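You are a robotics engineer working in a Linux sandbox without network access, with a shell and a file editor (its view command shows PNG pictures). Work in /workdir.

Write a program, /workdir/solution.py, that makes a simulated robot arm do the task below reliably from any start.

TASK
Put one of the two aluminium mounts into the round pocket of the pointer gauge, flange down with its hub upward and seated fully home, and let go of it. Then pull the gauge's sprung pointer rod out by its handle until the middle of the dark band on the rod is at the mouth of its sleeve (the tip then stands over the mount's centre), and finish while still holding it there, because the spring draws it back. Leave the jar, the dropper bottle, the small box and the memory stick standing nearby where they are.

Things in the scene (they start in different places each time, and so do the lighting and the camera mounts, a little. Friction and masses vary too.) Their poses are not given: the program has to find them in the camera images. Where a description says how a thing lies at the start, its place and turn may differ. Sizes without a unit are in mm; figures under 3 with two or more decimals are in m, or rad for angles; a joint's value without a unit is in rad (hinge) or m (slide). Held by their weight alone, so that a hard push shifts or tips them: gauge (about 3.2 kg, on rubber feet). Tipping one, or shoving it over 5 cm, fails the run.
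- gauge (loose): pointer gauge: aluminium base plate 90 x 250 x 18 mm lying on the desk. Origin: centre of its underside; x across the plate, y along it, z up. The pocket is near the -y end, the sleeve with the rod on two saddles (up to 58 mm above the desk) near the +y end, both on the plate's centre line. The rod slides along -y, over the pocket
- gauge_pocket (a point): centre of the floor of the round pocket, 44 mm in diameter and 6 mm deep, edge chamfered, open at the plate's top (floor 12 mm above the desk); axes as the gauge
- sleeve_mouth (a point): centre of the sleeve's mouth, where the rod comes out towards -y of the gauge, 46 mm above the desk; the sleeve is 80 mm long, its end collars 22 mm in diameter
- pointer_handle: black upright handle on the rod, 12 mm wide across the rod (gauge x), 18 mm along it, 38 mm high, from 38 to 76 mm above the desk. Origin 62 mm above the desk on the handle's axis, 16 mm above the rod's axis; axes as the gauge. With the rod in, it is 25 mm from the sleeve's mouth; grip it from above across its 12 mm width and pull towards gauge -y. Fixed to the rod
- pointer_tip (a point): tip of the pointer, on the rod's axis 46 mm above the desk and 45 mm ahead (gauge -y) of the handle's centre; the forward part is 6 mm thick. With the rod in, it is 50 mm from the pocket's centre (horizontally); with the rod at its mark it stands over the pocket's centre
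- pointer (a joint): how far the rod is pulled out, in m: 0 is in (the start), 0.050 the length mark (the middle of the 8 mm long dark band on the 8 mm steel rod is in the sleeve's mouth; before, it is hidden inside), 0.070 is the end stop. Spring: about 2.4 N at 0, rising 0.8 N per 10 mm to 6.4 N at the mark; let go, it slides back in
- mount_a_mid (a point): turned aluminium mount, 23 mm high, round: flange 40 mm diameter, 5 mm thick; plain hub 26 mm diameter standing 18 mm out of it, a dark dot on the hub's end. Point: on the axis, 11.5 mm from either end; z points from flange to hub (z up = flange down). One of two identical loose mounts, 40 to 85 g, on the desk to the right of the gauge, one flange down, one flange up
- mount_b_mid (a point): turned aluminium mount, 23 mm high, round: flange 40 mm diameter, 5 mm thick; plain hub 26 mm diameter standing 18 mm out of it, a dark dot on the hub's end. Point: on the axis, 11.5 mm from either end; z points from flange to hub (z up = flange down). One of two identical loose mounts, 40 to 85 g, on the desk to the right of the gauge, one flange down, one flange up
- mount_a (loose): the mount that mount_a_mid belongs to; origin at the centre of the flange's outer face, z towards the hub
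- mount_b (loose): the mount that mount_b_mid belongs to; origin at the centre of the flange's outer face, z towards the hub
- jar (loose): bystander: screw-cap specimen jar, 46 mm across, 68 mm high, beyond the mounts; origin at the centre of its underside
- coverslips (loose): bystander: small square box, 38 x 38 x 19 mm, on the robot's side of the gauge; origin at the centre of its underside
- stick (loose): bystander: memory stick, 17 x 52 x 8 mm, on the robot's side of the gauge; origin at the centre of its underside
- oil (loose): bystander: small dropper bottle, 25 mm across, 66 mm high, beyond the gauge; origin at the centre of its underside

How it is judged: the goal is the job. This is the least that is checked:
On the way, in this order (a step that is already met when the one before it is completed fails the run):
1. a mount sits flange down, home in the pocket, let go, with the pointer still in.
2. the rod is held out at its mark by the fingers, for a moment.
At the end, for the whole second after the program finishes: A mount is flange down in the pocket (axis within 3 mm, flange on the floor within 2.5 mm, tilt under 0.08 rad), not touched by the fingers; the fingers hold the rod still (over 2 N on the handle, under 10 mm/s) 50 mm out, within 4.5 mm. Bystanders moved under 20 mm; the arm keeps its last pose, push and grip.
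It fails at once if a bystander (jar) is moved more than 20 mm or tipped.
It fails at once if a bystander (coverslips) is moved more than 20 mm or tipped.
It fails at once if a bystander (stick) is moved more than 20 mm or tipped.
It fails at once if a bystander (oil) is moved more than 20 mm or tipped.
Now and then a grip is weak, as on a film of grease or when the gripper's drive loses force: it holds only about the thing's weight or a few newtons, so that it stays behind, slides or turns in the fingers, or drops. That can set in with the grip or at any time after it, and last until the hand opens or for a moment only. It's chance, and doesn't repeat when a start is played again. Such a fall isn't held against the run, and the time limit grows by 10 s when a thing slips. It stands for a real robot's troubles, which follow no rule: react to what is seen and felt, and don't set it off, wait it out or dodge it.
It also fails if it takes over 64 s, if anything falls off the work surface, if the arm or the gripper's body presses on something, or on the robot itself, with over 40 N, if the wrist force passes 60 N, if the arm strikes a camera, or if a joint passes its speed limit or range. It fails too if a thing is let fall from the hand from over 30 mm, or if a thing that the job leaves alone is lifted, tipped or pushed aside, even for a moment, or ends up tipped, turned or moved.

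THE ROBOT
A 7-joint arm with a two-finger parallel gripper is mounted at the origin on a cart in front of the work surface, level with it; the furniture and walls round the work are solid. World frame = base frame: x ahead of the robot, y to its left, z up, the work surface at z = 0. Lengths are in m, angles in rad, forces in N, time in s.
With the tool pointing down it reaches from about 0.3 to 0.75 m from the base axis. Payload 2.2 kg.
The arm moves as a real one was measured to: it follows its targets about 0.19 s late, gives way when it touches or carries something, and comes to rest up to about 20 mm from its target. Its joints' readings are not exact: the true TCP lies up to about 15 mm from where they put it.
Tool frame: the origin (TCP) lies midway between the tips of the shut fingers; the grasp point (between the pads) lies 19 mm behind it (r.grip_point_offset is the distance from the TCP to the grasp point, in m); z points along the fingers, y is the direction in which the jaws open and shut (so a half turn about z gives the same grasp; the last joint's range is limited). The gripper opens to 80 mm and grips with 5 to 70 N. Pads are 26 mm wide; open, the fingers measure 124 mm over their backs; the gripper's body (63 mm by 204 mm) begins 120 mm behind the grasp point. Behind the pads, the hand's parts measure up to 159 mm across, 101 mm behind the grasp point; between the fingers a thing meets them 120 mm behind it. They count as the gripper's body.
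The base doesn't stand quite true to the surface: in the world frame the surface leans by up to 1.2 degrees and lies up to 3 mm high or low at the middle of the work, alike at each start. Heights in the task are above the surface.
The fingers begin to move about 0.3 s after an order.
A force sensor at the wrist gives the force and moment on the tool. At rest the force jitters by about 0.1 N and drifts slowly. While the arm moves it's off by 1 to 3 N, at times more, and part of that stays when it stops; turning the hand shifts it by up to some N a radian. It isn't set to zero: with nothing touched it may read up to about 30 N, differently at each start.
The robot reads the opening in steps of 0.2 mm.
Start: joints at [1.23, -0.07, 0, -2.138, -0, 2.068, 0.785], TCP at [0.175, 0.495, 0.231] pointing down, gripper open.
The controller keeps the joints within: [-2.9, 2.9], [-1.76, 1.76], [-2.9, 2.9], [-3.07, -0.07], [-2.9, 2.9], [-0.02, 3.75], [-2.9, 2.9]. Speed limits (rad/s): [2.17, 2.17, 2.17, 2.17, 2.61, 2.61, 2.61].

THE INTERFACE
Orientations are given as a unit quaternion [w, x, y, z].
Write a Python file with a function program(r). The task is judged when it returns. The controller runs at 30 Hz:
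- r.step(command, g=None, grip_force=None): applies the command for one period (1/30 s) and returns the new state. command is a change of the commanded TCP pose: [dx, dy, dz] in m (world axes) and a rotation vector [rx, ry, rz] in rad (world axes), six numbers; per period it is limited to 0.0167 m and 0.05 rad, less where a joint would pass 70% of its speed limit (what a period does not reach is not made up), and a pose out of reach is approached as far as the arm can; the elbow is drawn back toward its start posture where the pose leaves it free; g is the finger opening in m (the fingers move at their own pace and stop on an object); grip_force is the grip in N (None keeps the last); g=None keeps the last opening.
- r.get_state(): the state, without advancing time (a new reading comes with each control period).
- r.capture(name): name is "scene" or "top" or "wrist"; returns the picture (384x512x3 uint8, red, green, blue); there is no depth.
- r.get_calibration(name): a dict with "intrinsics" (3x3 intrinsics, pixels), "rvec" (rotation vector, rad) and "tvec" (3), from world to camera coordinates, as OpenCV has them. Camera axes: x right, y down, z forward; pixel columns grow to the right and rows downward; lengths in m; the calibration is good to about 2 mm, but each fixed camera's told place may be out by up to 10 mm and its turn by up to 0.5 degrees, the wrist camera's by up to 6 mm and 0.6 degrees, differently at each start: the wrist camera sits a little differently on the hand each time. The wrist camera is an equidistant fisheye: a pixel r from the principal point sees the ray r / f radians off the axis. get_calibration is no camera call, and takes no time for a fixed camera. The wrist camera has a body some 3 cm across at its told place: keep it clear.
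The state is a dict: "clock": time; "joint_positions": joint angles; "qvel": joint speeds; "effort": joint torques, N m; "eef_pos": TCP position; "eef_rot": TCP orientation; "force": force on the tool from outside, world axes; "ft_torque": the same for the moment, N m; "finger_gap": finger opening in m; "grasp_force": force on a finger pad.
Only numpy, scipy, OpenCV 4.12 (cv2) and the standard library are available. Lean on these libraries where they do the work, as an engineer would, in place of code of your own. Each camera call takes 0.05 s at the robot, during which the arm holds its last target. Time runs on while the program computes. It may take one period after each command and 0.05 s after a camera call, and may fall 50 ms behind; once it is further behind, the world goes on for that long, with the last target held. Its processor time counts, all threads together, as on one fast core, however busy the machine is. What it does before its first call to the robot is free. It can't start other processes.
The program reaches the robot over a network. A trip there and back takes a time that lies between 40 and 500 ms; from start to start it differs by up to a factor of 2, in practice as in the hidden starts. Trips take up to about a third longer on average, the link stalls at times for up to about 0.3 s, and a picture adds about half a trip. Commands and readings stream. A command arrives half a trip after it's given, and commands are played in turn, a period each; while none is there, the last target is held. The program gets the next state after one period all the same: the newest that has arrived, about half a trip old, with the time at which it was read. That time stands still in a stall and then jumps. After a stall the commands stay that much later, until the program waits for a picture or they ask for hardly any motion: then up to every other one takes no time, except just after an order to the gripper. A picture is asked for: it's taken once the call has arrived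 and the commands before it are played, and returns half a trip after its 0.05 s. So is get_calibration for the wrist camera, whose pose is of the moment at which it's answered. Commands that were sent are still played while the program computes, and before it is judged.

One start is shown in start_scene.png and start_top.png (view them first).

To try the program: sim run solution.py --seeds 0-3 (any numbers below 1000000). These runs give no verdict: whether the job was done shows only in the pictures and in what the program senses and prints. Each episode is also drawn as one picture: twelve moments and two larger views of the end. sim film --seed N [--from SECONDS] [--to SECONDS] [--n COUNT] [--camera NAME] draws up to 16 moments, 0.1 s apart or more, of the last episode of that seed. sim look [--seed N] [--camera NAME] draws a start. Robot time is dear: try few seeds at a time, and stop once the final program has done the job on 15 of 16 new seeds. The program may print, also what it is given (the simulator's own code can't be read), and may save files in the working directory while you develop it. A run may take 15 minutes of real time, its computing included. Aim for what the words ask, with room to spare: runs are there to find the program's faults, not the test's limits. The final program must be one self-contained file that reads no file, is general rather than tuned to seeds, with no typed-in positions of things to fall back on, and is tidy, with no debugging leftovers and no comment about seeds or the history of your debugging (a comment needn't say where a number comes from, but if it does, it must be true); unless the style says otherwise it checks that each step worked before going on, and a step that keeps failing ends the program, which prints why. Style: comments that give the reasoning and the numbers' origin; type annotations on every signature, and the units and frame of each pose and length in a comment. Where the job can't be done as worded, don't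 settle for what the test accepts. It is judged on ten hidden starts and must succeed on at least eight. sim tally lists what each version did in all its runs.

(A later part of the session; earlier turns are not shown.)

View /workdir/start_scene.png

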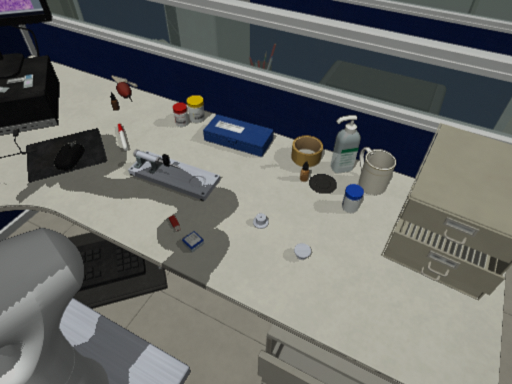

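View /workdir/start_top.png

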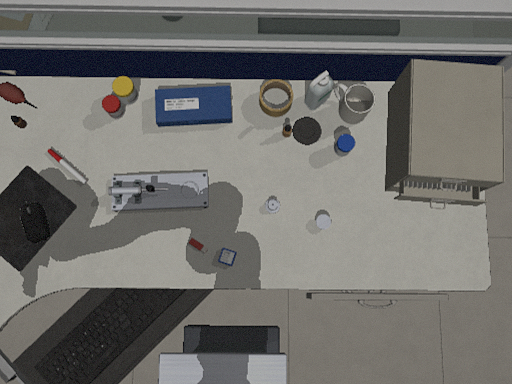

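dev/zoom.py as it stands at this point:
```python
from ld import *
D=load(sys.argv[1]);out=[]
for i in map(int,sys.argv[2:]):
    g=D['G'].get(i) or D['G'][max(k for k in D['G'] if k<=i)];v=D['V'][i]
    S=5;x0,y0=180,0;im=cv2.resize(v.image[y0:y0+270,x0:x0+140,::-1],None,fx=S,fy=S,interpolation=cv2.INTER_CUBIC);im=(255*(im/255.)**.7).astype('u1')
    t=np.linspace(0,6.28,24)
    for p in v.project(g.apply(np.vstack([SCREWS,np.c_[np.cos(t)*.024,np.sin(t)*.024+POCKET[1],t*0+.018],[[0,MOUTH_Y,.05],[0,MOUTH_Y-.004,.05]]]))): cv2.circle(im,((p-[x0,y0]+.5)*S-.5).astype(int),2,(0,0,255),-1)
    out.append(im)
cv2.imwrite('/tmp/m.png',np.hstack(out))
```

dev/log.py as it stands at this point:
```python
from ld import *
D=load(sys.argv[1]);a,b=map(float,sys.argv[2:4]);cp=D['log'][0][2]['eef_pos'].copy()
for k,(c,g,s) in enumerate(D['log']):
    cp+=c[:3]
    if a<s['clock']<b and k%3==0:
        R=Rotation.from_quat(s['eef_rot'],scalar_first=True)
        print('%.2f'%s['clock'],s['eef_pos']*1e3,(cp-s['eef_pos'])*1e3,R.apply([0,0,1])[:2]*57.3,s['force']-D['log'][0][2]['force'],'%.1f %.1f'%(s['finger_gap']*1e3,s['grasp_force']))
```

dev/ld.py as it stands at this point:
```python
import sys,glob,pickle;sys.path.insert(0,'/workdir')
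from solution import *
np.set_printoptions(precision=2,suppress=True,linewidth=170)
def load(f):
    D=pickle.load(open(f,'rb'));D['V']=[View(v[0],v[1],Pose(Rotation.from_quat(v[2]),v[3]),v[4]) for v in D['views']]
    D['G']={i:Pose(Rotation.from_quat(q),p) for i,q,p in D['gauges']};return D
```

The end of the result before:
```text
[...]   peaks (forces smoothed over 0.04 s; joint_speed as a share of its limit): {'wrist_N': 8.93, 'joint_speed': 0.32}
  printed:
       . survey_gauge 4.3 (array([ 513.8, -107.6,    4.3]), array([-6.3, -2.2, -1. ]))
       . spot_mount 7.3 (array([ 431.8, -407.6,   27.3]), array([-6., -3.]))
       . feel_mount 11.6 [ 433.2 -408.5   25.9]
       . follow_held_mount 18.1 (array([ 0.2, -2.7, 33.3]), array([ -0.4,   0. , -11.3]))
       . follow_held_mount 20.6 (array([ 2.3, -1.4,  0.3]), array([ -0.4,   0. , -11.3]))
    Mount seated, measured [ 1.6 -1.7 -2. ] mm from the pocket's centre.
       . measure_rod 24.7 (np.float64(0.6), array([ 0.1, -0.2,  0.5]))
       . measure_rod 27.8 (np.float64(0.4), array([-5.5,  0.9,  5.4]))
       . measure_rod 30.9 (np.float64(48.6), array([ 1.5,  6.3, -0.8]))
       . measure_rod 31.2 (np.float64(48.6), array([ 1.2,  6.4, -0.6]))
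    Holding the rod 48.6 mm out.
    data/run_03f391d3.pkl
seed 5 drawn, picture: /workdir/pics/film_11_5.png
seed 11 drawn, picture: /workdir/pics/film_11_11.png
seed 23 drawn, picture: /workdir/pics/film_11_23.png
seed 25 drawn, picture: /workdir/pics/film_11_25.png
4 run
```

```bash
cd /workdir; python3 dev/zoom.py data/run_03cecd1e.pkl 5 6 7;  python3 dev/log.py data/run_03cecd1e.pkl 17.5 21.5; python3 dev/log.py data/run_0343dbdb.pkl 18 22.5;  python3 dev/log.py data/run_0343dbdb.pkl 26.5 28.6; cd dev; python3 - <<'E'
from ld import *
for f in sorted(glob.glob('../data/run*.pkl')):
    D=load(f);print(f)
    for i,g in D['G'].items(): print(i,g.apply(POCKET)*1e3,g.apply(HANDLE)*1e3,g.rot.as_euler('ZYX',degrees=True))
for f in sorted(glob.glob('../data/wr/*.png')):
    im=cv2.imread(f)[...,::-1];c=finger_colour(im)
    t,_=cv2.threshold((np.clip(c,0,1)*255).astype('u1'),0,255,cv2.THRESH_OTSU)
    print(f[-6:-4],'%.2f %.2f %.2f'%(np.percentile(c[255:300,140:165],5),np.percentile(c[20:90,190:230],95),t/255),end=' | ')
E
```

View /tmp/m.png

```text
17.55 [453.82 -51.81 105.82] [  2.7   -0.79 -19.67] [ 0.35 -0.64] [ 0.82 -0.33 -0.27] 21.9 30.0
17.65 [453.49 -51.73 101.55] [  3.14  -0.78 -25.82] [ 0.78 -0.67] [ 0.05 -0.66 -0.27] 21.9 30.0
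17.75 [453.22 -51.42  94.24] [  3.62  -1.09 -27.37] [ 1.11 -0.63] [ 0.76 -1.07  1.25] 21.9 30.0
17.85 [452.81 -51.08  84.44] [  4.68  -1.57 -23.3 ] [ 1.25 -0.52] [-0.61 -0.91 -0.05] 21.9 30.0
17.95 [452.43 -51.08  74.08] [  6.42  -1.76 -14.37] [ 1.21 -0.45] [-1.02 -0.    0.06] 21.9 30.0
18.05 [452.44 -51.2   65.33] [ 7.84 -1.71 -6.18] [ 1.08 -0.39] [-0.41 -0.63 -0.96] 21.9 30.0
18.15 [452.29 -51.24  59.53] [ 9.08 -1.68 -1.42] [ 0.95 -0.33] [-0.79 -1.29 -1.15] 21.9 30.0
18.25 [452.27 -51.23  56.98] [10.24 -1.76  0.62] [ 0.9  -0.32] [ 0.14  0.08 -1.28] 21.9 30.0
18.35 [452.7  -51.15  56.49] [10.66 -1.96  1.21] [ 0.96 -0.35] [ 0.17 -0.52 -0.7 ] 21.9 30.0
18.45 [453.27 -51.03  56.65] [10.65 -2.24  0.69] [ 1.06 -0.38] [-0.48 -0.36 -1.32] 21.9 30.0
18.55 [453.81 -50.98  56.9 ] [10.42 -2.42  0.13] [ 1.13 -0.4 ] [ 0.03 -0.47 -0.69] 21.9 30.0
18.65 [454.32 -51.08  57.09] [ 9.91 -2.33 -0.07] [ 1.19 -0.42] [-0.08 -0.07 -0.57] 21.9 30.0
18.75 [454.66 -51.25  57.05] [ 9.57 -2.15 -0.02] [ 1.23 -0.44] [-0.15 -0.31 -0.34] 21.9 30.0
18.98 [454.79 -51.37  56.69] [ 8.95 -1.84 -0.5 ] [ 1.22 -0.44] [ 0.   -0.24 -0.45] 21.9 30.0
19.08 [454.8  -51.33  56.64] [ 9.47 -1.95 -3.1 ] [ 1.22 -0.44] [ 0.07 -0.07 -0.44] 21.9 30.0
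19.18 [454.98 -51.28  56.44] [ 9.79 -2.12 -5.96] [ 1.25 -0.44] [-0.11  0.02 -0.24] 21.9 30.0
19.28 [455.51 -51.32  55.41] [ 9.45 -2.14 -7.05] [ 1.32 -0.46] [ 0.01  0.05 -0.35] 21.9 30.0
19.38 [456.   -51.42  53.18] [ 8.93 -2.05 -6.62] [ 1.38 -0.48] [-0.23 -0.02 -0.85] 21.9 30.0
19.48 [456.13 -51.49  50.34] [ 8.88 -1.95 -5.96] [ 1.36 -0.47] [-0.44 -0.46 -0.68] 21.9 30.0
19.58 [456.12 -51.55  47.7 ] [ 9.1  -1.88 -5.34] [ 1.33 -0.47] [-0.33 -0.59 -0.83] 21.9 30.0
19.68 [456.2  -51.58  45.36] [ 9.17 -1.82 -4.89] [ 1.31 -0.47] [-0.02 -0.57 -0.56] 21.9 30.0
19.78 [456.35 -51.57  43.3 ] [ 9.11 -1.83 -4.79] [ 1.32 -0.47] [ 0.26 -0.61 -0.74] 21.9 30.0
19.88 [456.48 -51.54  41.38] [ 9.01 -1.89 -4.94] [ 1.32 -0.47] [-0.23 -0.66 -0.79] 21.9 30.0
19.98 [456.63 -51.51  39.55] [ 8.84 -1.95 -5.21] [ 1.33 -0.48] [-0.2  -0.3  -0.66] 21.9 30.0
20.08 [456.79 -51.53  37.68] [ 8.63 -1.95 -5.47] [ 1.35 -0.48] [-0.7  -0.65 -0.88] 21.9 30.0
20.18 [456.91 -51.58  35.7 ] [ 8.42 -1.88 -5.6 ] [ 1.36 -0.49] [-0.05 -0.6  -0.09] 21.9 30.0
20.28 [457.01 -51.64  33.64] [ 8.25 -1.78 -5.62] [ 1.36 -0.49] [-0.2  -0.3   0.21] 21.9 30.0
20.38 [457.06 -51.67  31.52] [ 8.12 -1.7  -5.55] [ 1.36 -0.49] [ 0.1  -0.94 -0.03] 21.9 30.0
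20.48 [457.22 -51.64  29.61] [ 7.86 -1.69 -5.67] [ 1.38 -0.49] [-1.89  0.67  5.37] 21.9 30.0
20.58 [458.27 -51.72  29.88] [ 6.53 -1.66 -7.59] [ 1.55 -0.53] [-1.43 -0.52  4.4 ] 21.9 30.0
20.68 [458.84 -51.95  29.99] [ 5.96 -1.43 -7.7 ] [ 1.66 -0.56] [-0.61 -0.05  3.32] 21.9 30.0
20.78 [459.85 -52.1   29.96] [ 4.94 -1.28 -7.67] [ 1.85 -0.59] [-0.97 -0.19  4.56] 21.9 30.0
20.88 [460.1  -52.12  29.97] [ 4.7  -1.26 -7.68] [ 1.89 -0.6 ] [-0.98 -0.26  4.38] 21.9 30.0
20.98 [460.1  -52.13  29.97] [ 4.69 -1.25 -7.68] [ 1.89 -0.6 ] [-1.06  0.    4.73] 21.9 30.0
21.08 [460.13 -52.13  29.97] [ 4.67 -1.25 -7.68] [ 1.89 -0.61] [-1.02 -0.33  4.64] 21.9 30.0
21.38 [460.13 -52.13  29.97] [ 2.5  -0.83  1.27] [ 1.89 -0.63] [-1.18 -0.11  4.41] 21.9 30.0
21.48 [460.17 -52.13  29.99] [ 1.64 -0.69  6.38] [ 1.9  -0.63] [-0.94 -0.24  4.07] 21.9 30.0
18.10 [498.11  82.97  83.72] [  3.95   2.74 -20.94] [ 1.93 -0.7 ] [-0.93  0.18 -0.83] 21.9 30.0
18.20 [497.4   84.28  73.3 ] [  6.     1.95 -11.87] [ 1.87 -0.7 ] [ 0.45  0.04 -1.2 ] 21.9 30.0
18.30 [497.21  85.87  65.01] [ 7.6   0.01 -3.92] [ 1.74 -0.67] [-0.25 -0.02 -2.08] 21.9 30.0
18.40 [497.    86.74  60.05] [ 8.93 -1.54  0.44] [ 1.64 -0.63] [-0.37  0.54 -0.9 ] 21.9 30.0
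18.50 [497.19  86.52  58.38] [ 9.74 -1.51  1.72] [ 1.64 -0.63] [-0.59 -0.01 -0.75] 21.9 30.0
18.60 [497.87  85.72  58.43] [ 9.67 -0.28  1.39] [ 1.74 -0.65] [ 0.21 -0.3  -0.52] 21.9 30.0
18.69 [498.46  85.07  58.54] [9.43 1.02 0.86] [ 1.83 -0.66] [-0.44  0.4  -0.16] 21.9 30.0
18.80 [498.92  84.93  58.63] [9.15 1.58 0.48] [ 1.91 -0.68] [-0.17 -0.3  -0.54] 21.9 30.0
18.90 [499.2   85.34  58.72] [8.87 1.17 0.4 ] [ 1.98 -0.7 ] [-0.15 -0.06 -0.14] 21.9 30.0
19.00 [499.3   85.83  58.75] [8.77 0.68 0.36] [ 2.02 -0.71] [-0.35 -0.16 -0.61] 21.9 30.0
19.22 [499.34  85.93  58.72] [ 8.47  0.   -0.  ] [ 2.04 -0.77] [-0.13  0.11 -0.39] 21.9 30.0
19.32 [499.36  85.84  58.7 ] [ 8.77  0.6  -2.5 ] [ 2.04 -0.79] [-0.16 -0.08 -0.52] 21.9 30.0
19.42 [499.57  85.65  58.55] [ 8.76  1.53 -5.75] [ 2.07 -0.79] [-0.32  0.19 -0.12] 21.9 30.0
19.52 [500.08  85.66  57.51] [ 8.16  2.27 -7.49] [ 2.15 -0.77] [ 0.12 -0.01  0.04] 21.9 30.0
19.62 [500.49  86.15  55.1 ] [ 7.57  2.09 -6.57] [ 2.19 -0.73] [ 0.33 -0.2   0.33] 21.9 30.0
19.72 [500.52  86.89  51.95] [ 7.44  1.36 -5.57] [ 2.17 -0.7 ] [-0.97 -0.02 -0.46] 21.9 30.0
19.82 [500.39  87.46  49.08] [ 7.67  0.69 -4.75] [ 2.13 -0.67] [-0.85 -0.56 -0.41] 21.9 30.0
19.92 [500.44  87.66  46.74] [ 7.69  0.39 -4.33] [ 2.12 -0.66] [-0.21  0.41  0.24] 21.9 30.0
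20.02 [500.6   87.59  44.75] [ 7.49  0.49 -4.29] [ 2.13 -0.65] [ 0.05  0.14 -0.7 ] 21.9 30.0
20.12 [500.82  87.39  42.95] [ 7.15  0.83 -4.59] [ 2.14 -0.65] [-0.52  0.7  -0.74] 21.9 30.0
20.22 [501.01  87.31  41.17] [ 6.78  1.08 -4.94] [ 2.16 -0.64] [-0.5  -0.28  0.07] 21.9 30.0
20.32 [501.17  87.39  39.29] [ 6.42  1.09 -5.21] [ 2.17 -0.63] [-0.12 -0.81 -1.11] 21.9 30.0
20.42 [501.27  87.58  37.26] [ 6.12  0.85 -5.29] [ 2.18 -0.62] [-0.22 -0.25  0.43] 21.9 30.0
20.52 [501.34  87.76  35.15] [ 5.85  0.57 -5.24] [ 2.19 -0.61] [-0.37 -0.26  0.37] 21.9 30.0
20.62 [501.4   87.83  33.01] [ 5.59  0.42 -5.15] [ 2.19 -0.6 ] [-0.18 -0.09 -0.39] 21.9 30.0
20.72 [501.46  87.77  30.9 ] [ 5.3   0.46 -5.07] [ 2.19 -0.6 ] [-0.92  0.17 -0.17] 21.9 30.0
20.81 [501.51  87.68  29.01] [ 5.02  0.6  -5.21] [ 2.19 -0.59] [-0.35  0.2   0.19] 21.9 30.0
20.92 [501.54  87.66  26.84] [ 4.77  0.66 -5.08] [ 2.19 -0.59] [ 0.1   0.26 -0.15] 21.9 30.0
21.02 [501.83  87.68  25.76] [ 4.17  0.65 -6.12] [ 2.25 -0.59] [-1.72 -0.03  5.22] 21.9 30.0
21.12 [501.86  87.71  25.76] [ 4.14  0.63 -6.12] [ 2.26 -0.61] [-2.27 -0.36  5.89] 21.9 30.0
21.22 [501.86  87.71  25.75] [ 4.14  0.63 -6.11] [ 2.26 -0.63] [-2.39 -0.52  6.22] 21.9 30.0
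21.32 [501.87  87.72  25.74] [ 4.13  0.62 -6.11] [ 2.27 -0.66] [-2.69 -0.43  6.44] 21.9 30.0
21.42 [501.86  87.72  25.73] [ 4.14  0.62 -6.09] [ 2.27 -0.68] [-2.64 -0.21  6.71] 21.9 30.0
21.69 [501.86  87.71  25.72] [3.91 0.59 0.06] [ 2.28 -0.72] [-2.82 -0.49  7.5 ] 21.9 30.0
21.79 [501.92  87.74  25.82] [ 3.86  0.55 -0.04] [ 2.29 -0.72] [-2.3 -0.4  4.8] 21.9 30.0
21.89 [501.91  87.73  25.81] [ 3.87  0.57 -0.03] [ 2.29 -0.72] [-2.5  -0.47  4.88] 21.9 30.0
21.99 [501.91  87.75  25.81] [ 3.86  0.55 -0.03] [ 2.29 -0.74] [-0.65  0.02  0.77] 24.8 0.8
22.09 [501.99  87.56  25.81] [ 3.79  0.73 -0.04] [ 2.3  -0.76] [-0.16 -0.38  0.41] 33.5 0.0
22.19 [502.03  87.26  25.81] [ 3.75  1.04 -0.03] [ 2.3  -0.78] [-0.48  0.06  0.61] 43.5 0.0
22.29 [502.06  87.07  25.79] [ 3.72  1.22 -0.02] [ 2.31 -0.8 ] [-0.24 -0.19  0.15] 49.1 0.0
22.39 [502.07  87.    25.79] [ 3.71  1.3  -0.02] [ 2.31 -0.82] [-0.16  0.25  0.25] 49.9 0.0
26.54 [518.96 178.42  85.36] [ 13.51   5.15 -15.04] [ 1.11 -0.76] [ 0.15 -0.29  0.76] 50.1 0.0
26.64 [520.71 179.37  79.6 ] [ 12.74   4.34 -14.67] [ 1.08 -0.73] [-0.06 -0.73  0.42] 50.1 0.0
26.74 [522.57 180.4   73.46] [ 11.18   3.14 -13.21] [ 1.11 -0.68] [-0.48  0.44  0.61] 50.1 0.0
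26.84 [523.96 181.05  67.34] [  9.69   2.14 -10.69] [ 1.13 -0.63] [-0.58  0.2  -0.74] 50.1 0.0
26.94 [524.75 181.24  61.8 ] [ 8.91  1.8  -7.5 ] [ 1.15 -0.6 ] [ 0.58 -0.39 -0.03] 50.1 0.0
27.04 [525.32 181.18  57.47] [ 8.35  1.86 -4.  ] [ 1.18 -0.58] [-0.61 -0.12  0.34] 50.1 0.0
27.14 [525.83 181.14  54.6 ] [ 7.72  1.95 -1.18] [ 1.22 -0.56] [-0.73 -0.14  0.65] 50.1 0.0
27.24 [526.21 181.21  53.22] [7.16 1.87 0.01] [ 1.27 -0.55] [-0.63 -0.2  -0.12] 50.1 0.0
27.34 [526.57 181.42  53.07] [ 6.64  1.58 -0.09] [ 1.35 -0.55] [-0.52 -0.13  0.48] 50.1 0.0
27.44 [526.97 181.76  53.2 ] [ 6.24  1.24 -0.23] [ 1.44 -0.53] [-0.12 -0.23  0.07] 50.1 0.0
27.54 [527.21 181.93  53.3 ] [ 6.01  1.07 -0.32] [ 1.49 -0.53] [-0.44  0.09  0.06] 50.1 0.0
27.64 [527.27 181.94  53.31] [ 5.94  1.06 -0.33] [ 1.51 -0.54] [-0.47 -0.02  0.41] 49.3 0.0
27.74 [527.32 181.85  53.32] [ 5.89  1.15 -0.34] [ 1.52 -0.56] [-0.51 -0.16  0.32] 41.6 0.0
27.84 [527.36 181.77  53.31] [ 5.85  1.23 -0.33] [ 1.52 -0.57] [-0.55 -0.05  0.26] 31.9 0.0
27.94 [527.38 181.71  53.3 ] [ 5.83  1.29 -0.33] [ 1.53 -0.59] [-0.27  0.11  0.27] 21.9 0.0
28.04 [526.   182.28  52.69] [7.21 0.73 0.29] [ 1.4  -0.63] [-11.04   0.53   9.01] 12.0 5.6
28.14 [525.29 182.67  52.63] [7.92 0.33 0.35] [ 1.38 -0.72] [-5.75 -2.06  5.44] 9.9 30.0
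28.23 [525.3  182.63  52.62] [7.91 0.37 0.36] [ 1.38 -0.73] [-6.37 -1.28  5.22] 9.9 30.0
28.34 [525.32 182.63  52.63] [7.9  0.37 0.34] [ 1.38 -0.73] [-6.18 -1.24  5.08] 9.9 30.0
28.56 [525.32 182.63  52.63] [ 7.78 -0.42  0.7 ] [ 1.38 -0.73] [-6.36 -1.32  5.16] 9.9 30.0
../data/run_0343dbdb.pkl
1 [501.91  86.44  15.55] [527.58 177.74  65.87] [-16.92  -2.3    0.22]
5 [501.28  87.88  14.56] [526.25 179.43  64.76] [-16.52  -2.39   0.15]
6 [500.62  88.57  13.97] [525.57 180.15  64.12] [-16.5   -2.4    0.12]
8 [499.63  89.05  15.2 ] [525.12 180.2   65.85] [-16.88  -2.35   0.42]
9 [499.81  89.21  15.44] [525.29 180.38  66.08] [-16.86  -2.32   0.41]
10 [499.24  89.75  14.4 ] [524.54 180.95  65.07] [-16.77  -2.36   0.43]
11 [499.74  88.75  13.85] [525.08 179.72  64.92] [-16.79  -2.26   0.67]
12 [499.5   88.94  13.42] [524.9  179.71  64.81] [-16.87  -2.26   0.86]
../data/run_03c19573.pkl
1 [493.68  16.68  14.65] [500.47 111.8   63.95] [-5.31 -2.37 -0.39]
5 [492.95  17.76  14.23] [499.51 112.93  63.47] [-5.19 -2.41 -0.43]
6 [491.98  17.58  15.49] [498.49 112.71  64.8 ] [-5.17 -2.41 -0.39]
8 [492.06  19.49  14.48] [498.58 114.57  63.9 ] [-5.2  -2.45 -0.33]
9 [491.98  19.33  14.36] [498.54 114.27  64.05] [-5.24 -2.46 -0.16]
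10 [491.27  19.66  13.94] [497.76 114.58  63.67] [-5.22 -2.5  -0.14]
11 [491.9   18.51  13.86] [498.4  113.49  63.49] [-5.22 -2.5  -0.2 ]
12 [491.82  18.48  13.98] [498.37 113.48  63.55] [-5.23 -2.46 -0.23]
13 [491.99  18.45  13.93] [498.5  113.43  63.55] [-5.19 -2.42 -0.2 ]
../data/run_03cecd1e.pkl
1 [457.12 -51.88  14.78] [472.65  42.05  64.37] [-10.17  -1.49  -0.23]
6 [454.61 -49.38  12.09] [469.86  44.67  61.56] [-10.02  -1.55  -0.31]
7 [454.52 -49.15  11.49] [469.77  44.92  60.91] [-10.01  -1.55  -0.34]
9 [455.34 -48.92  14.73] [470.35  45.15  64.25] [-10.    -1.8   -0.27]
10 [455.41 -49.15  14.81] [470.13  44.89  64.45] [-9.98 -2.07 -0.19]
11 [453.98 -48.52  14.33] [468.82  45.48  64.04] [-10.11  -2.18  -0.16]
12 [454.33 -49.67  13.81] [469.13  44.28  63.6 ] [-10.16  -2.3   -0.1 ]
13 [454.61 -49.81  13.58] [469.15  44.14  63.45] [-10.06  -2.41  -0.06]
14 [454.35 -49.64  13.03] [468.99  44.27  62.96] [-10.18  -2.51  -0.01]
../data/run_03f391d3.pkl
1 [ 504.66 -184.84   17.67] [513.37 -89.38  66.  ] [-6.34 -2.24 -0.98]
5 [ 503.93 -182.97   15.45] [512.79 -87.47  63.67] [-6.42 -2.24 -1.05]
6 [ 503.91 -182.4    14.91] [512.53 -86.84  63.07] [-6.3  -2.28 -1.08]
8 [ 504.54 -182.38   17.27] [513.07 -86.96  65.72] [-6.25 -2.26 -0.9 ]
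9 [ 504.56 -182.28   17.28] [513.03 -86.91  65.84] [-6.22 -2.25 -0.84]
10 [ 504.28 -182.09   17.43] [512.71 -86.77  66.1 ] [-6.25 -2.34 -0.77]
11 [ 503.84 -182.9    16.86] [512.47 -87.71  65.74] [-6.38 -2.34 -0.65]
12 [ 503.74 -182.96   16.6 ] [512.41 -87.89  65.71] [-6.44 -2.38 -0.51]
00 0.52 0.09 0.32 | 01 0.19 0.17 0.36 | 02 0.49 0.12 0.35 | 03 0.52 0.09 0.33 | 04 0.42 0.02 0.28 | 05 0.47 0.04 0.32 | 06 0.49 0.04 0.32 | 07 0.46 0.09 0.32 | 08 0.50 0.15 0.34 | 09 0.41 0.10 0.29 | 10 0.52 0.16 0.37 | 11 0.58 0.11 0.36 | 12 0.50 0.05 0.31 | 13 0.49 0.07 0.30 | 14 0.49 0.13 0.31 | 15 0.06 0.10 0.27 | 16 0.37 0.07 0.26 | 17 0.15 0.17 0.37 | 18 0.53 0.15 0.36 | 19 0.13 0.08 0.31 | 20 0.47 0.11 0.32 | 21 0.48 0.10 0.33 | 22 0.50 0.14 0.32 | 23 0.53 0.18 0.40 | 24 0.06 -0.00 0.30 | 25 0.30 0.14 0.36 | 26 0.52 0.05 0.32 | 27 0.52 0.09 0.32 | 28 0.08 0.04 0.31 | 29 0.52 0.15 0.36 | 30 0.51 0.07 0.31 | 31 0.49 0.12 0.33 | 32 0.46 0.00 0.30 | 33 0.10 0.07 0.32 | 34 0.53 0.16 0.35 | 35 0.47 0.15 0.35 | 36 0.52 0.07 0.33 | 37 0.46 0.09 0.33 | 38 0.43 0.05 0.29 | 39 0.53 0.07 0.33 | 40 0.12 0.07 0.33 | 41 0.49 0.10 0.33 | 42 0.30 0.05 0.27 | 43 0.10 0.16 0.36 | 44 0.15 0.15 0.36 | 45 0.58 0.13 0.36 | 46 0.07 0.07 0.30 | 47 0.08 0.04 0.31 | 
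Traceback (most recent call last):
  File "/workdir/dev/zoom.py", line 7, in <module>
    for p in v.project(g.apply(np.vstack([SCREWS,np.c_[np.cos(t)*.024,np.sin(t)*.024+POCKET[1],t*0+.018],[[0,MOUTH_Y,.05],[0,MOUTH_Y-.004,.05]]]))): cv2.circle(im,((p-[x0,y0]+.5)*S-.5).astype(int),2,(0,0,255),-1)
                                                                                                             ^^^^^^^
NameError: name 'MOUTH_Y' is not defined
```

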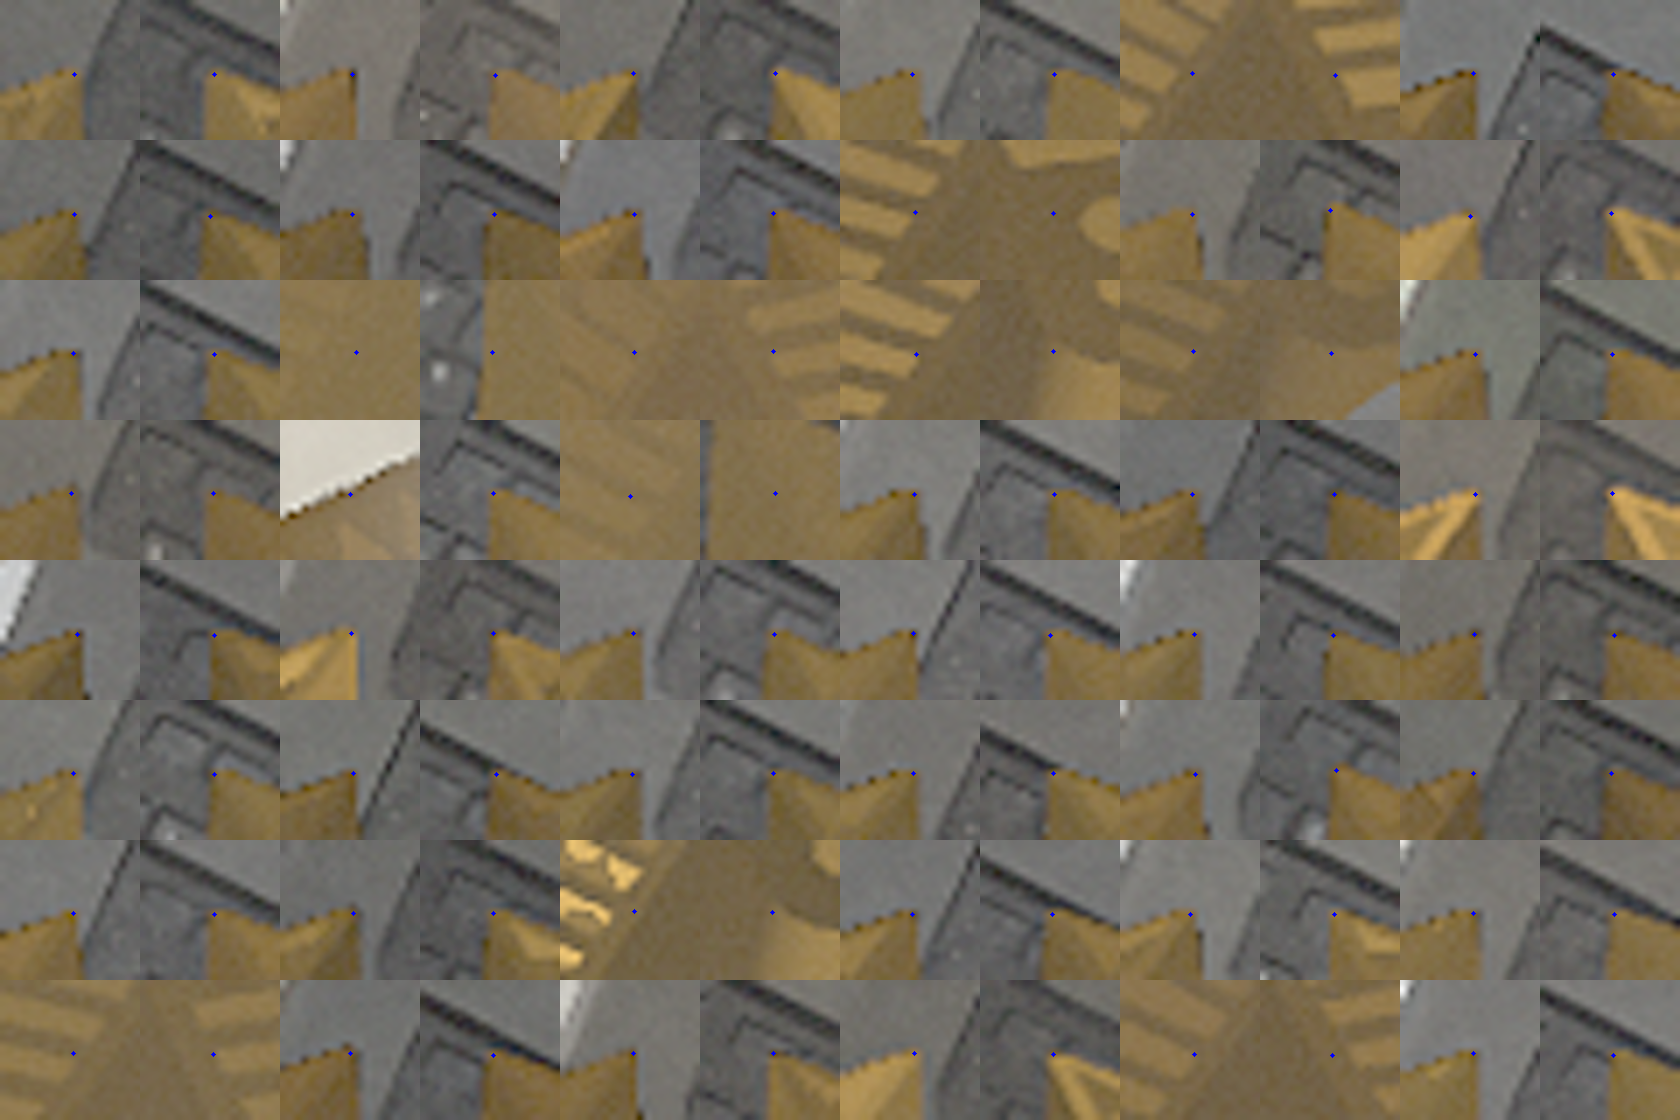

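```bash
cd /workdir; sed -i 's/MOUTH_Y/.042/g' dev/zoom.py; python3 dev/zoom.py data/run_03cecd1e.pkl 5 6 7; cd dev; python3 - <<'E'
from ld import *
for f in sorted(glob.glob('../data/run*.pkl')+glob.glob('../data/old/run*.pkl')):
    D=load(f);print(f)
    for i in range(1,len(D['V'])):
        if i in(2,3,4):continue
        g=D['G'].get(i) or D['G'][max(k for k in D['G'] if k<=i)];o=''
        for s in SCREWS:
            p=Patch(D['V'][i],g*Pose.level(s,0),[.012]*2,.00025);l,d=p.spots(SCREW_DIAMETER,SCREW_DIAMETER+.004);l=l[30:-30,30:-30];d=d[30:-30,30:-30];k=np.unravel_index(l.argmax(),l.shape)
            o+=' %.2f/%.2f'%(l[k],d[k]) if l[k]>0 else '     -    '
        print('%2d'%i,o)
E
```

View /tmp/m.png

```text
../data/old/run_039c8e74.pkl
 1  0.95/0.78 0.96/0.71 0.99/0.46 0.96/0.59 0.94/0.20 0.93/0.18 0.91/0.16 0.94/0.28
../data/old/run_03aee293.pkl
 1  0.91/0.93 0.97/0.91 0.98/0.97 0.95/0.95 0.95/0.40 0.94/0.62 0.92/0.58 0.94/0.55
 5      -         -         -         -     0.86/0.59 0.88/0.64     -         -    
 6      -         -         -         -     0.83/0.58 0.86/0.64     -         -    
 7      -         -         -         -     0.85/0.61 0.87/0.62     -         -    
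 8  0.93/0.94 0.67/0.61 0.99/0.82 0.95/0.97 0.92/0.37 0.94/0.60 0.94/0.40 0.95/0.57
 9      -         -     0.97/0.83 0.96/0.97 0.92/0.37 0.95/0.60 0.92/0.40 0.92/0.61
10      -         -     0.92/1.00 0.93/0.96 0.93/0.40 0.93/0.59 0.87/0.61 0.91/0.59
../data/old/run_03c6a4d7.pkl
 1  0.95/0.90 0.98/0.90 0.94/0.93 0.97/0.94 0.93/0.56 0.88/0.53 0.89/0.56 0.91/0.63
 5      -         -         -         -     0.82/0.61 0.81/0.64     -         -    
 6      -         -         -         -     0.78/0.65 0.79/0.65     -         -    
 7      -         -         -         -     0.81/0.62 0.80/0.64     -         -    
 8  0.97/0.86 0.68/0.43 0.96/0.96 0.96/0.90 0.93/0.51 0.93/0.53 0.90/0.56 0.92/0.60
 9      -         -     0.93/0.92 0.96/0.90 0.91/0.53 0.87/0.51 0.84/0.53 0.90/0.59
10      -         -     0.92/0.96 0.92/0.93 0.88/0.53 0.87/0.55 0.80/0.61 0.87/0.68
11      -         -     0.93/0.94 0.91/0.95 0.85/0.54 0.85/0.56 0.82/0.62 0.87/0.71
../data/old/run_03cd4771.pkl
 1  0.98/0.80 0.98/0.85 0.96/1.01 0.95/0.97 0.93/0.52 0.94/0.53 0.90/0.61 0.92/0.55
 5      -         -         -         -     0.87/0.63 0.89/0.56     -         -    
 6      -         -         -         -     0.84/0.61 0.88/0.59     -         -    
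 7      -         -         -         -     0.84/0.61 0.87/0.60     -         -    
../data/run_0343dbdb.pkl
 1  0.98/0.87 0.98/0.93 0.97/1.04 0.99/0.94 0.86/0.38 0.76/0.34 0.86/0.39 0.78/0.38
 5      -         -         -         -     0.80/0.42 0.73/0.40     -         -    
 6      -         -         -         -     0.74/0.41 0.75/0.42     -         -    
 7      -         -         -         -     0.74/0.42 0.73/0.43     -         -    
 8  0.95/0.80 0.94/0.96 0.99/0.97 0.97/0.98 0.84/0.34 0.77/0.35 0.78/0.34 0.76/0.35
 9  0.96/0.79 0.95/1.02 0.99/0.98 0.98/0.97 0.83/0.35 0.77/0.34 0.78/0.34 0.79/0.36
10      -         -     0.99/0.95 0.98/0.96 0.82/0.34 0.77/0.35 0.74/0.33 0.77/0.36
11      -         -     0.97/1.02 0.97/0.97 0.80/0.38 0.76/0.36 0.75/0.41 0.74/0.41
12      -         -     0.98/1.01 0.97/0.98 0.80/0.37 0.76/0.36 0.74/0.42 0.74/0.40
../data/run_03c19573.pkl
 1  0.97/0.98 0.97/0.97 0.98/1.06 0.97/0.89 0.94/0.42 0.93/0.42 0.90/0.45 0.94/0.52
 5      -         -         -         -     0.88/0.44 0.86/0.54     -         -    
 6      -         -         -         -     0.71/0.54 0.84/0.57     -         -    
 7      -         -         -         -     0.70/0.54 0.83/0.56     -         -    
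 8  0.96/1.01 0.97/1.00 0.99/1.02 0.99/1.04 0.94/0.42 0.95/0.44 0.80/0.56 0.94/0.44
 9  0.97/1.01 0.96/1.01 0.99/1.02 0.98/1.02 0.93/0.40 0.94/0.45 0.79/0.52 0.93/0.45
10  0.31/0.02 0.11/0.00 0.98/1.03 0.99/1.03 0.91/0.39 0.94/0.46 0.86/0.47 0.92/0.46
11      -         -     0.97/1.03 0.95/0.97 0.91/0.43 0.94/0.47 0.76/0.62 0.86/0.58
12      -         -     0.97/1.03 0.94/0.96 0.90/0.44 0.92/0.47 0.77/0.62 0.88/0.58
13      -         -     0.96/1.02 0.94/0.96 0.89/0.44 0.91/0.46 0.76/0.63 0.89/0.56
../data/run_03cecd1e.pkl
 1  0.98/0.83 0.54/0.27 0.98/0.88 0.96/0.95 0.67/0.32 0.91/0.47 0.81/0.49 0.87/0.47
 5      -         -         -         -     0.65/0.37 0.89/0.56     -         -    
 6      -         -         -         -     0.66/0.41 0.85/0.55     -         -    
 7      -         -         -         -     0.67/0.40 0.85/0.55     -         -    
 8      -         -         -         -     0.66/0.40 0.85/0.54     -         -    
 9  0.97/0.82 0.96/0.88 0.98/0.92 0.97/0.89 0.64/0.33 0.92/0.47 0.78/0.47 0.86/0.47
10  0.97/0.81 0.96/0.90 0.98/0.89 0.97/0.88 0.64/0.33 0.93/0.49 0.75/0.45 0.86/0.45
11      -         -     0.98/0.89 0.96/0.90 0.65/0.33 0.92/0.49 0.74/0.44 0.85/0.45
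12      -         -     0.96/0.88 0.95/0.93 0.64/0.34 0.91/0.49 0.77/0.51 0.80/0.48
13      -         -     0.97/0.90 0.95/0.92 0.63/0.35 0.92/0.50 0.78/0.51 0.78/0.46
14      -         -     0.97/0.90 0.95/0.90 0.63/0.34 0.92/0.50 0.77/0.52 0.80/0.47
../data/run_03f391d3.pkl
 1  0.98/0.95 0.98/0.87 0.98/0.86 0.98/0.98 0.97/0.52 0.87/0.53 0.96/0.54 0.89/0.55
 5      -         -         -         -     0.96/0.57 0.86/0.59     -         -    
 6      -         -         -         -     0.90/0.55 0.86/0.61     -         -    
 7      -         -         -         -     0.89/0.56 0.85/0.61     -         -    
 8  0.97/0.98 0.97/0.90 0.98/0.86 0.98/0.99 0.97/0.51 0.84/0.51 0.96/0.54 0.90/0.57
 9  0.96/1.00 0.97/0.90 0.98/0.85 0.98/0.98 0.98/0.51 0.86/0.53 0.96/0.53 0.89/0.55
10      -         -     0.96/0.92 0.98/0.96 0.96/0.53 0.86/0.54 0.95/0.53 0.87/0.55
11      -         -     0.96/0.93 0.96/0.98 0.94/0.50 0.87/0.57 0.93/0.59 0.87/0.59
12      -         -     0.96/0.91 0.95/0.99 0.93/0.51 0.86/0.57 0.94/0.60 0.86/0.60
```

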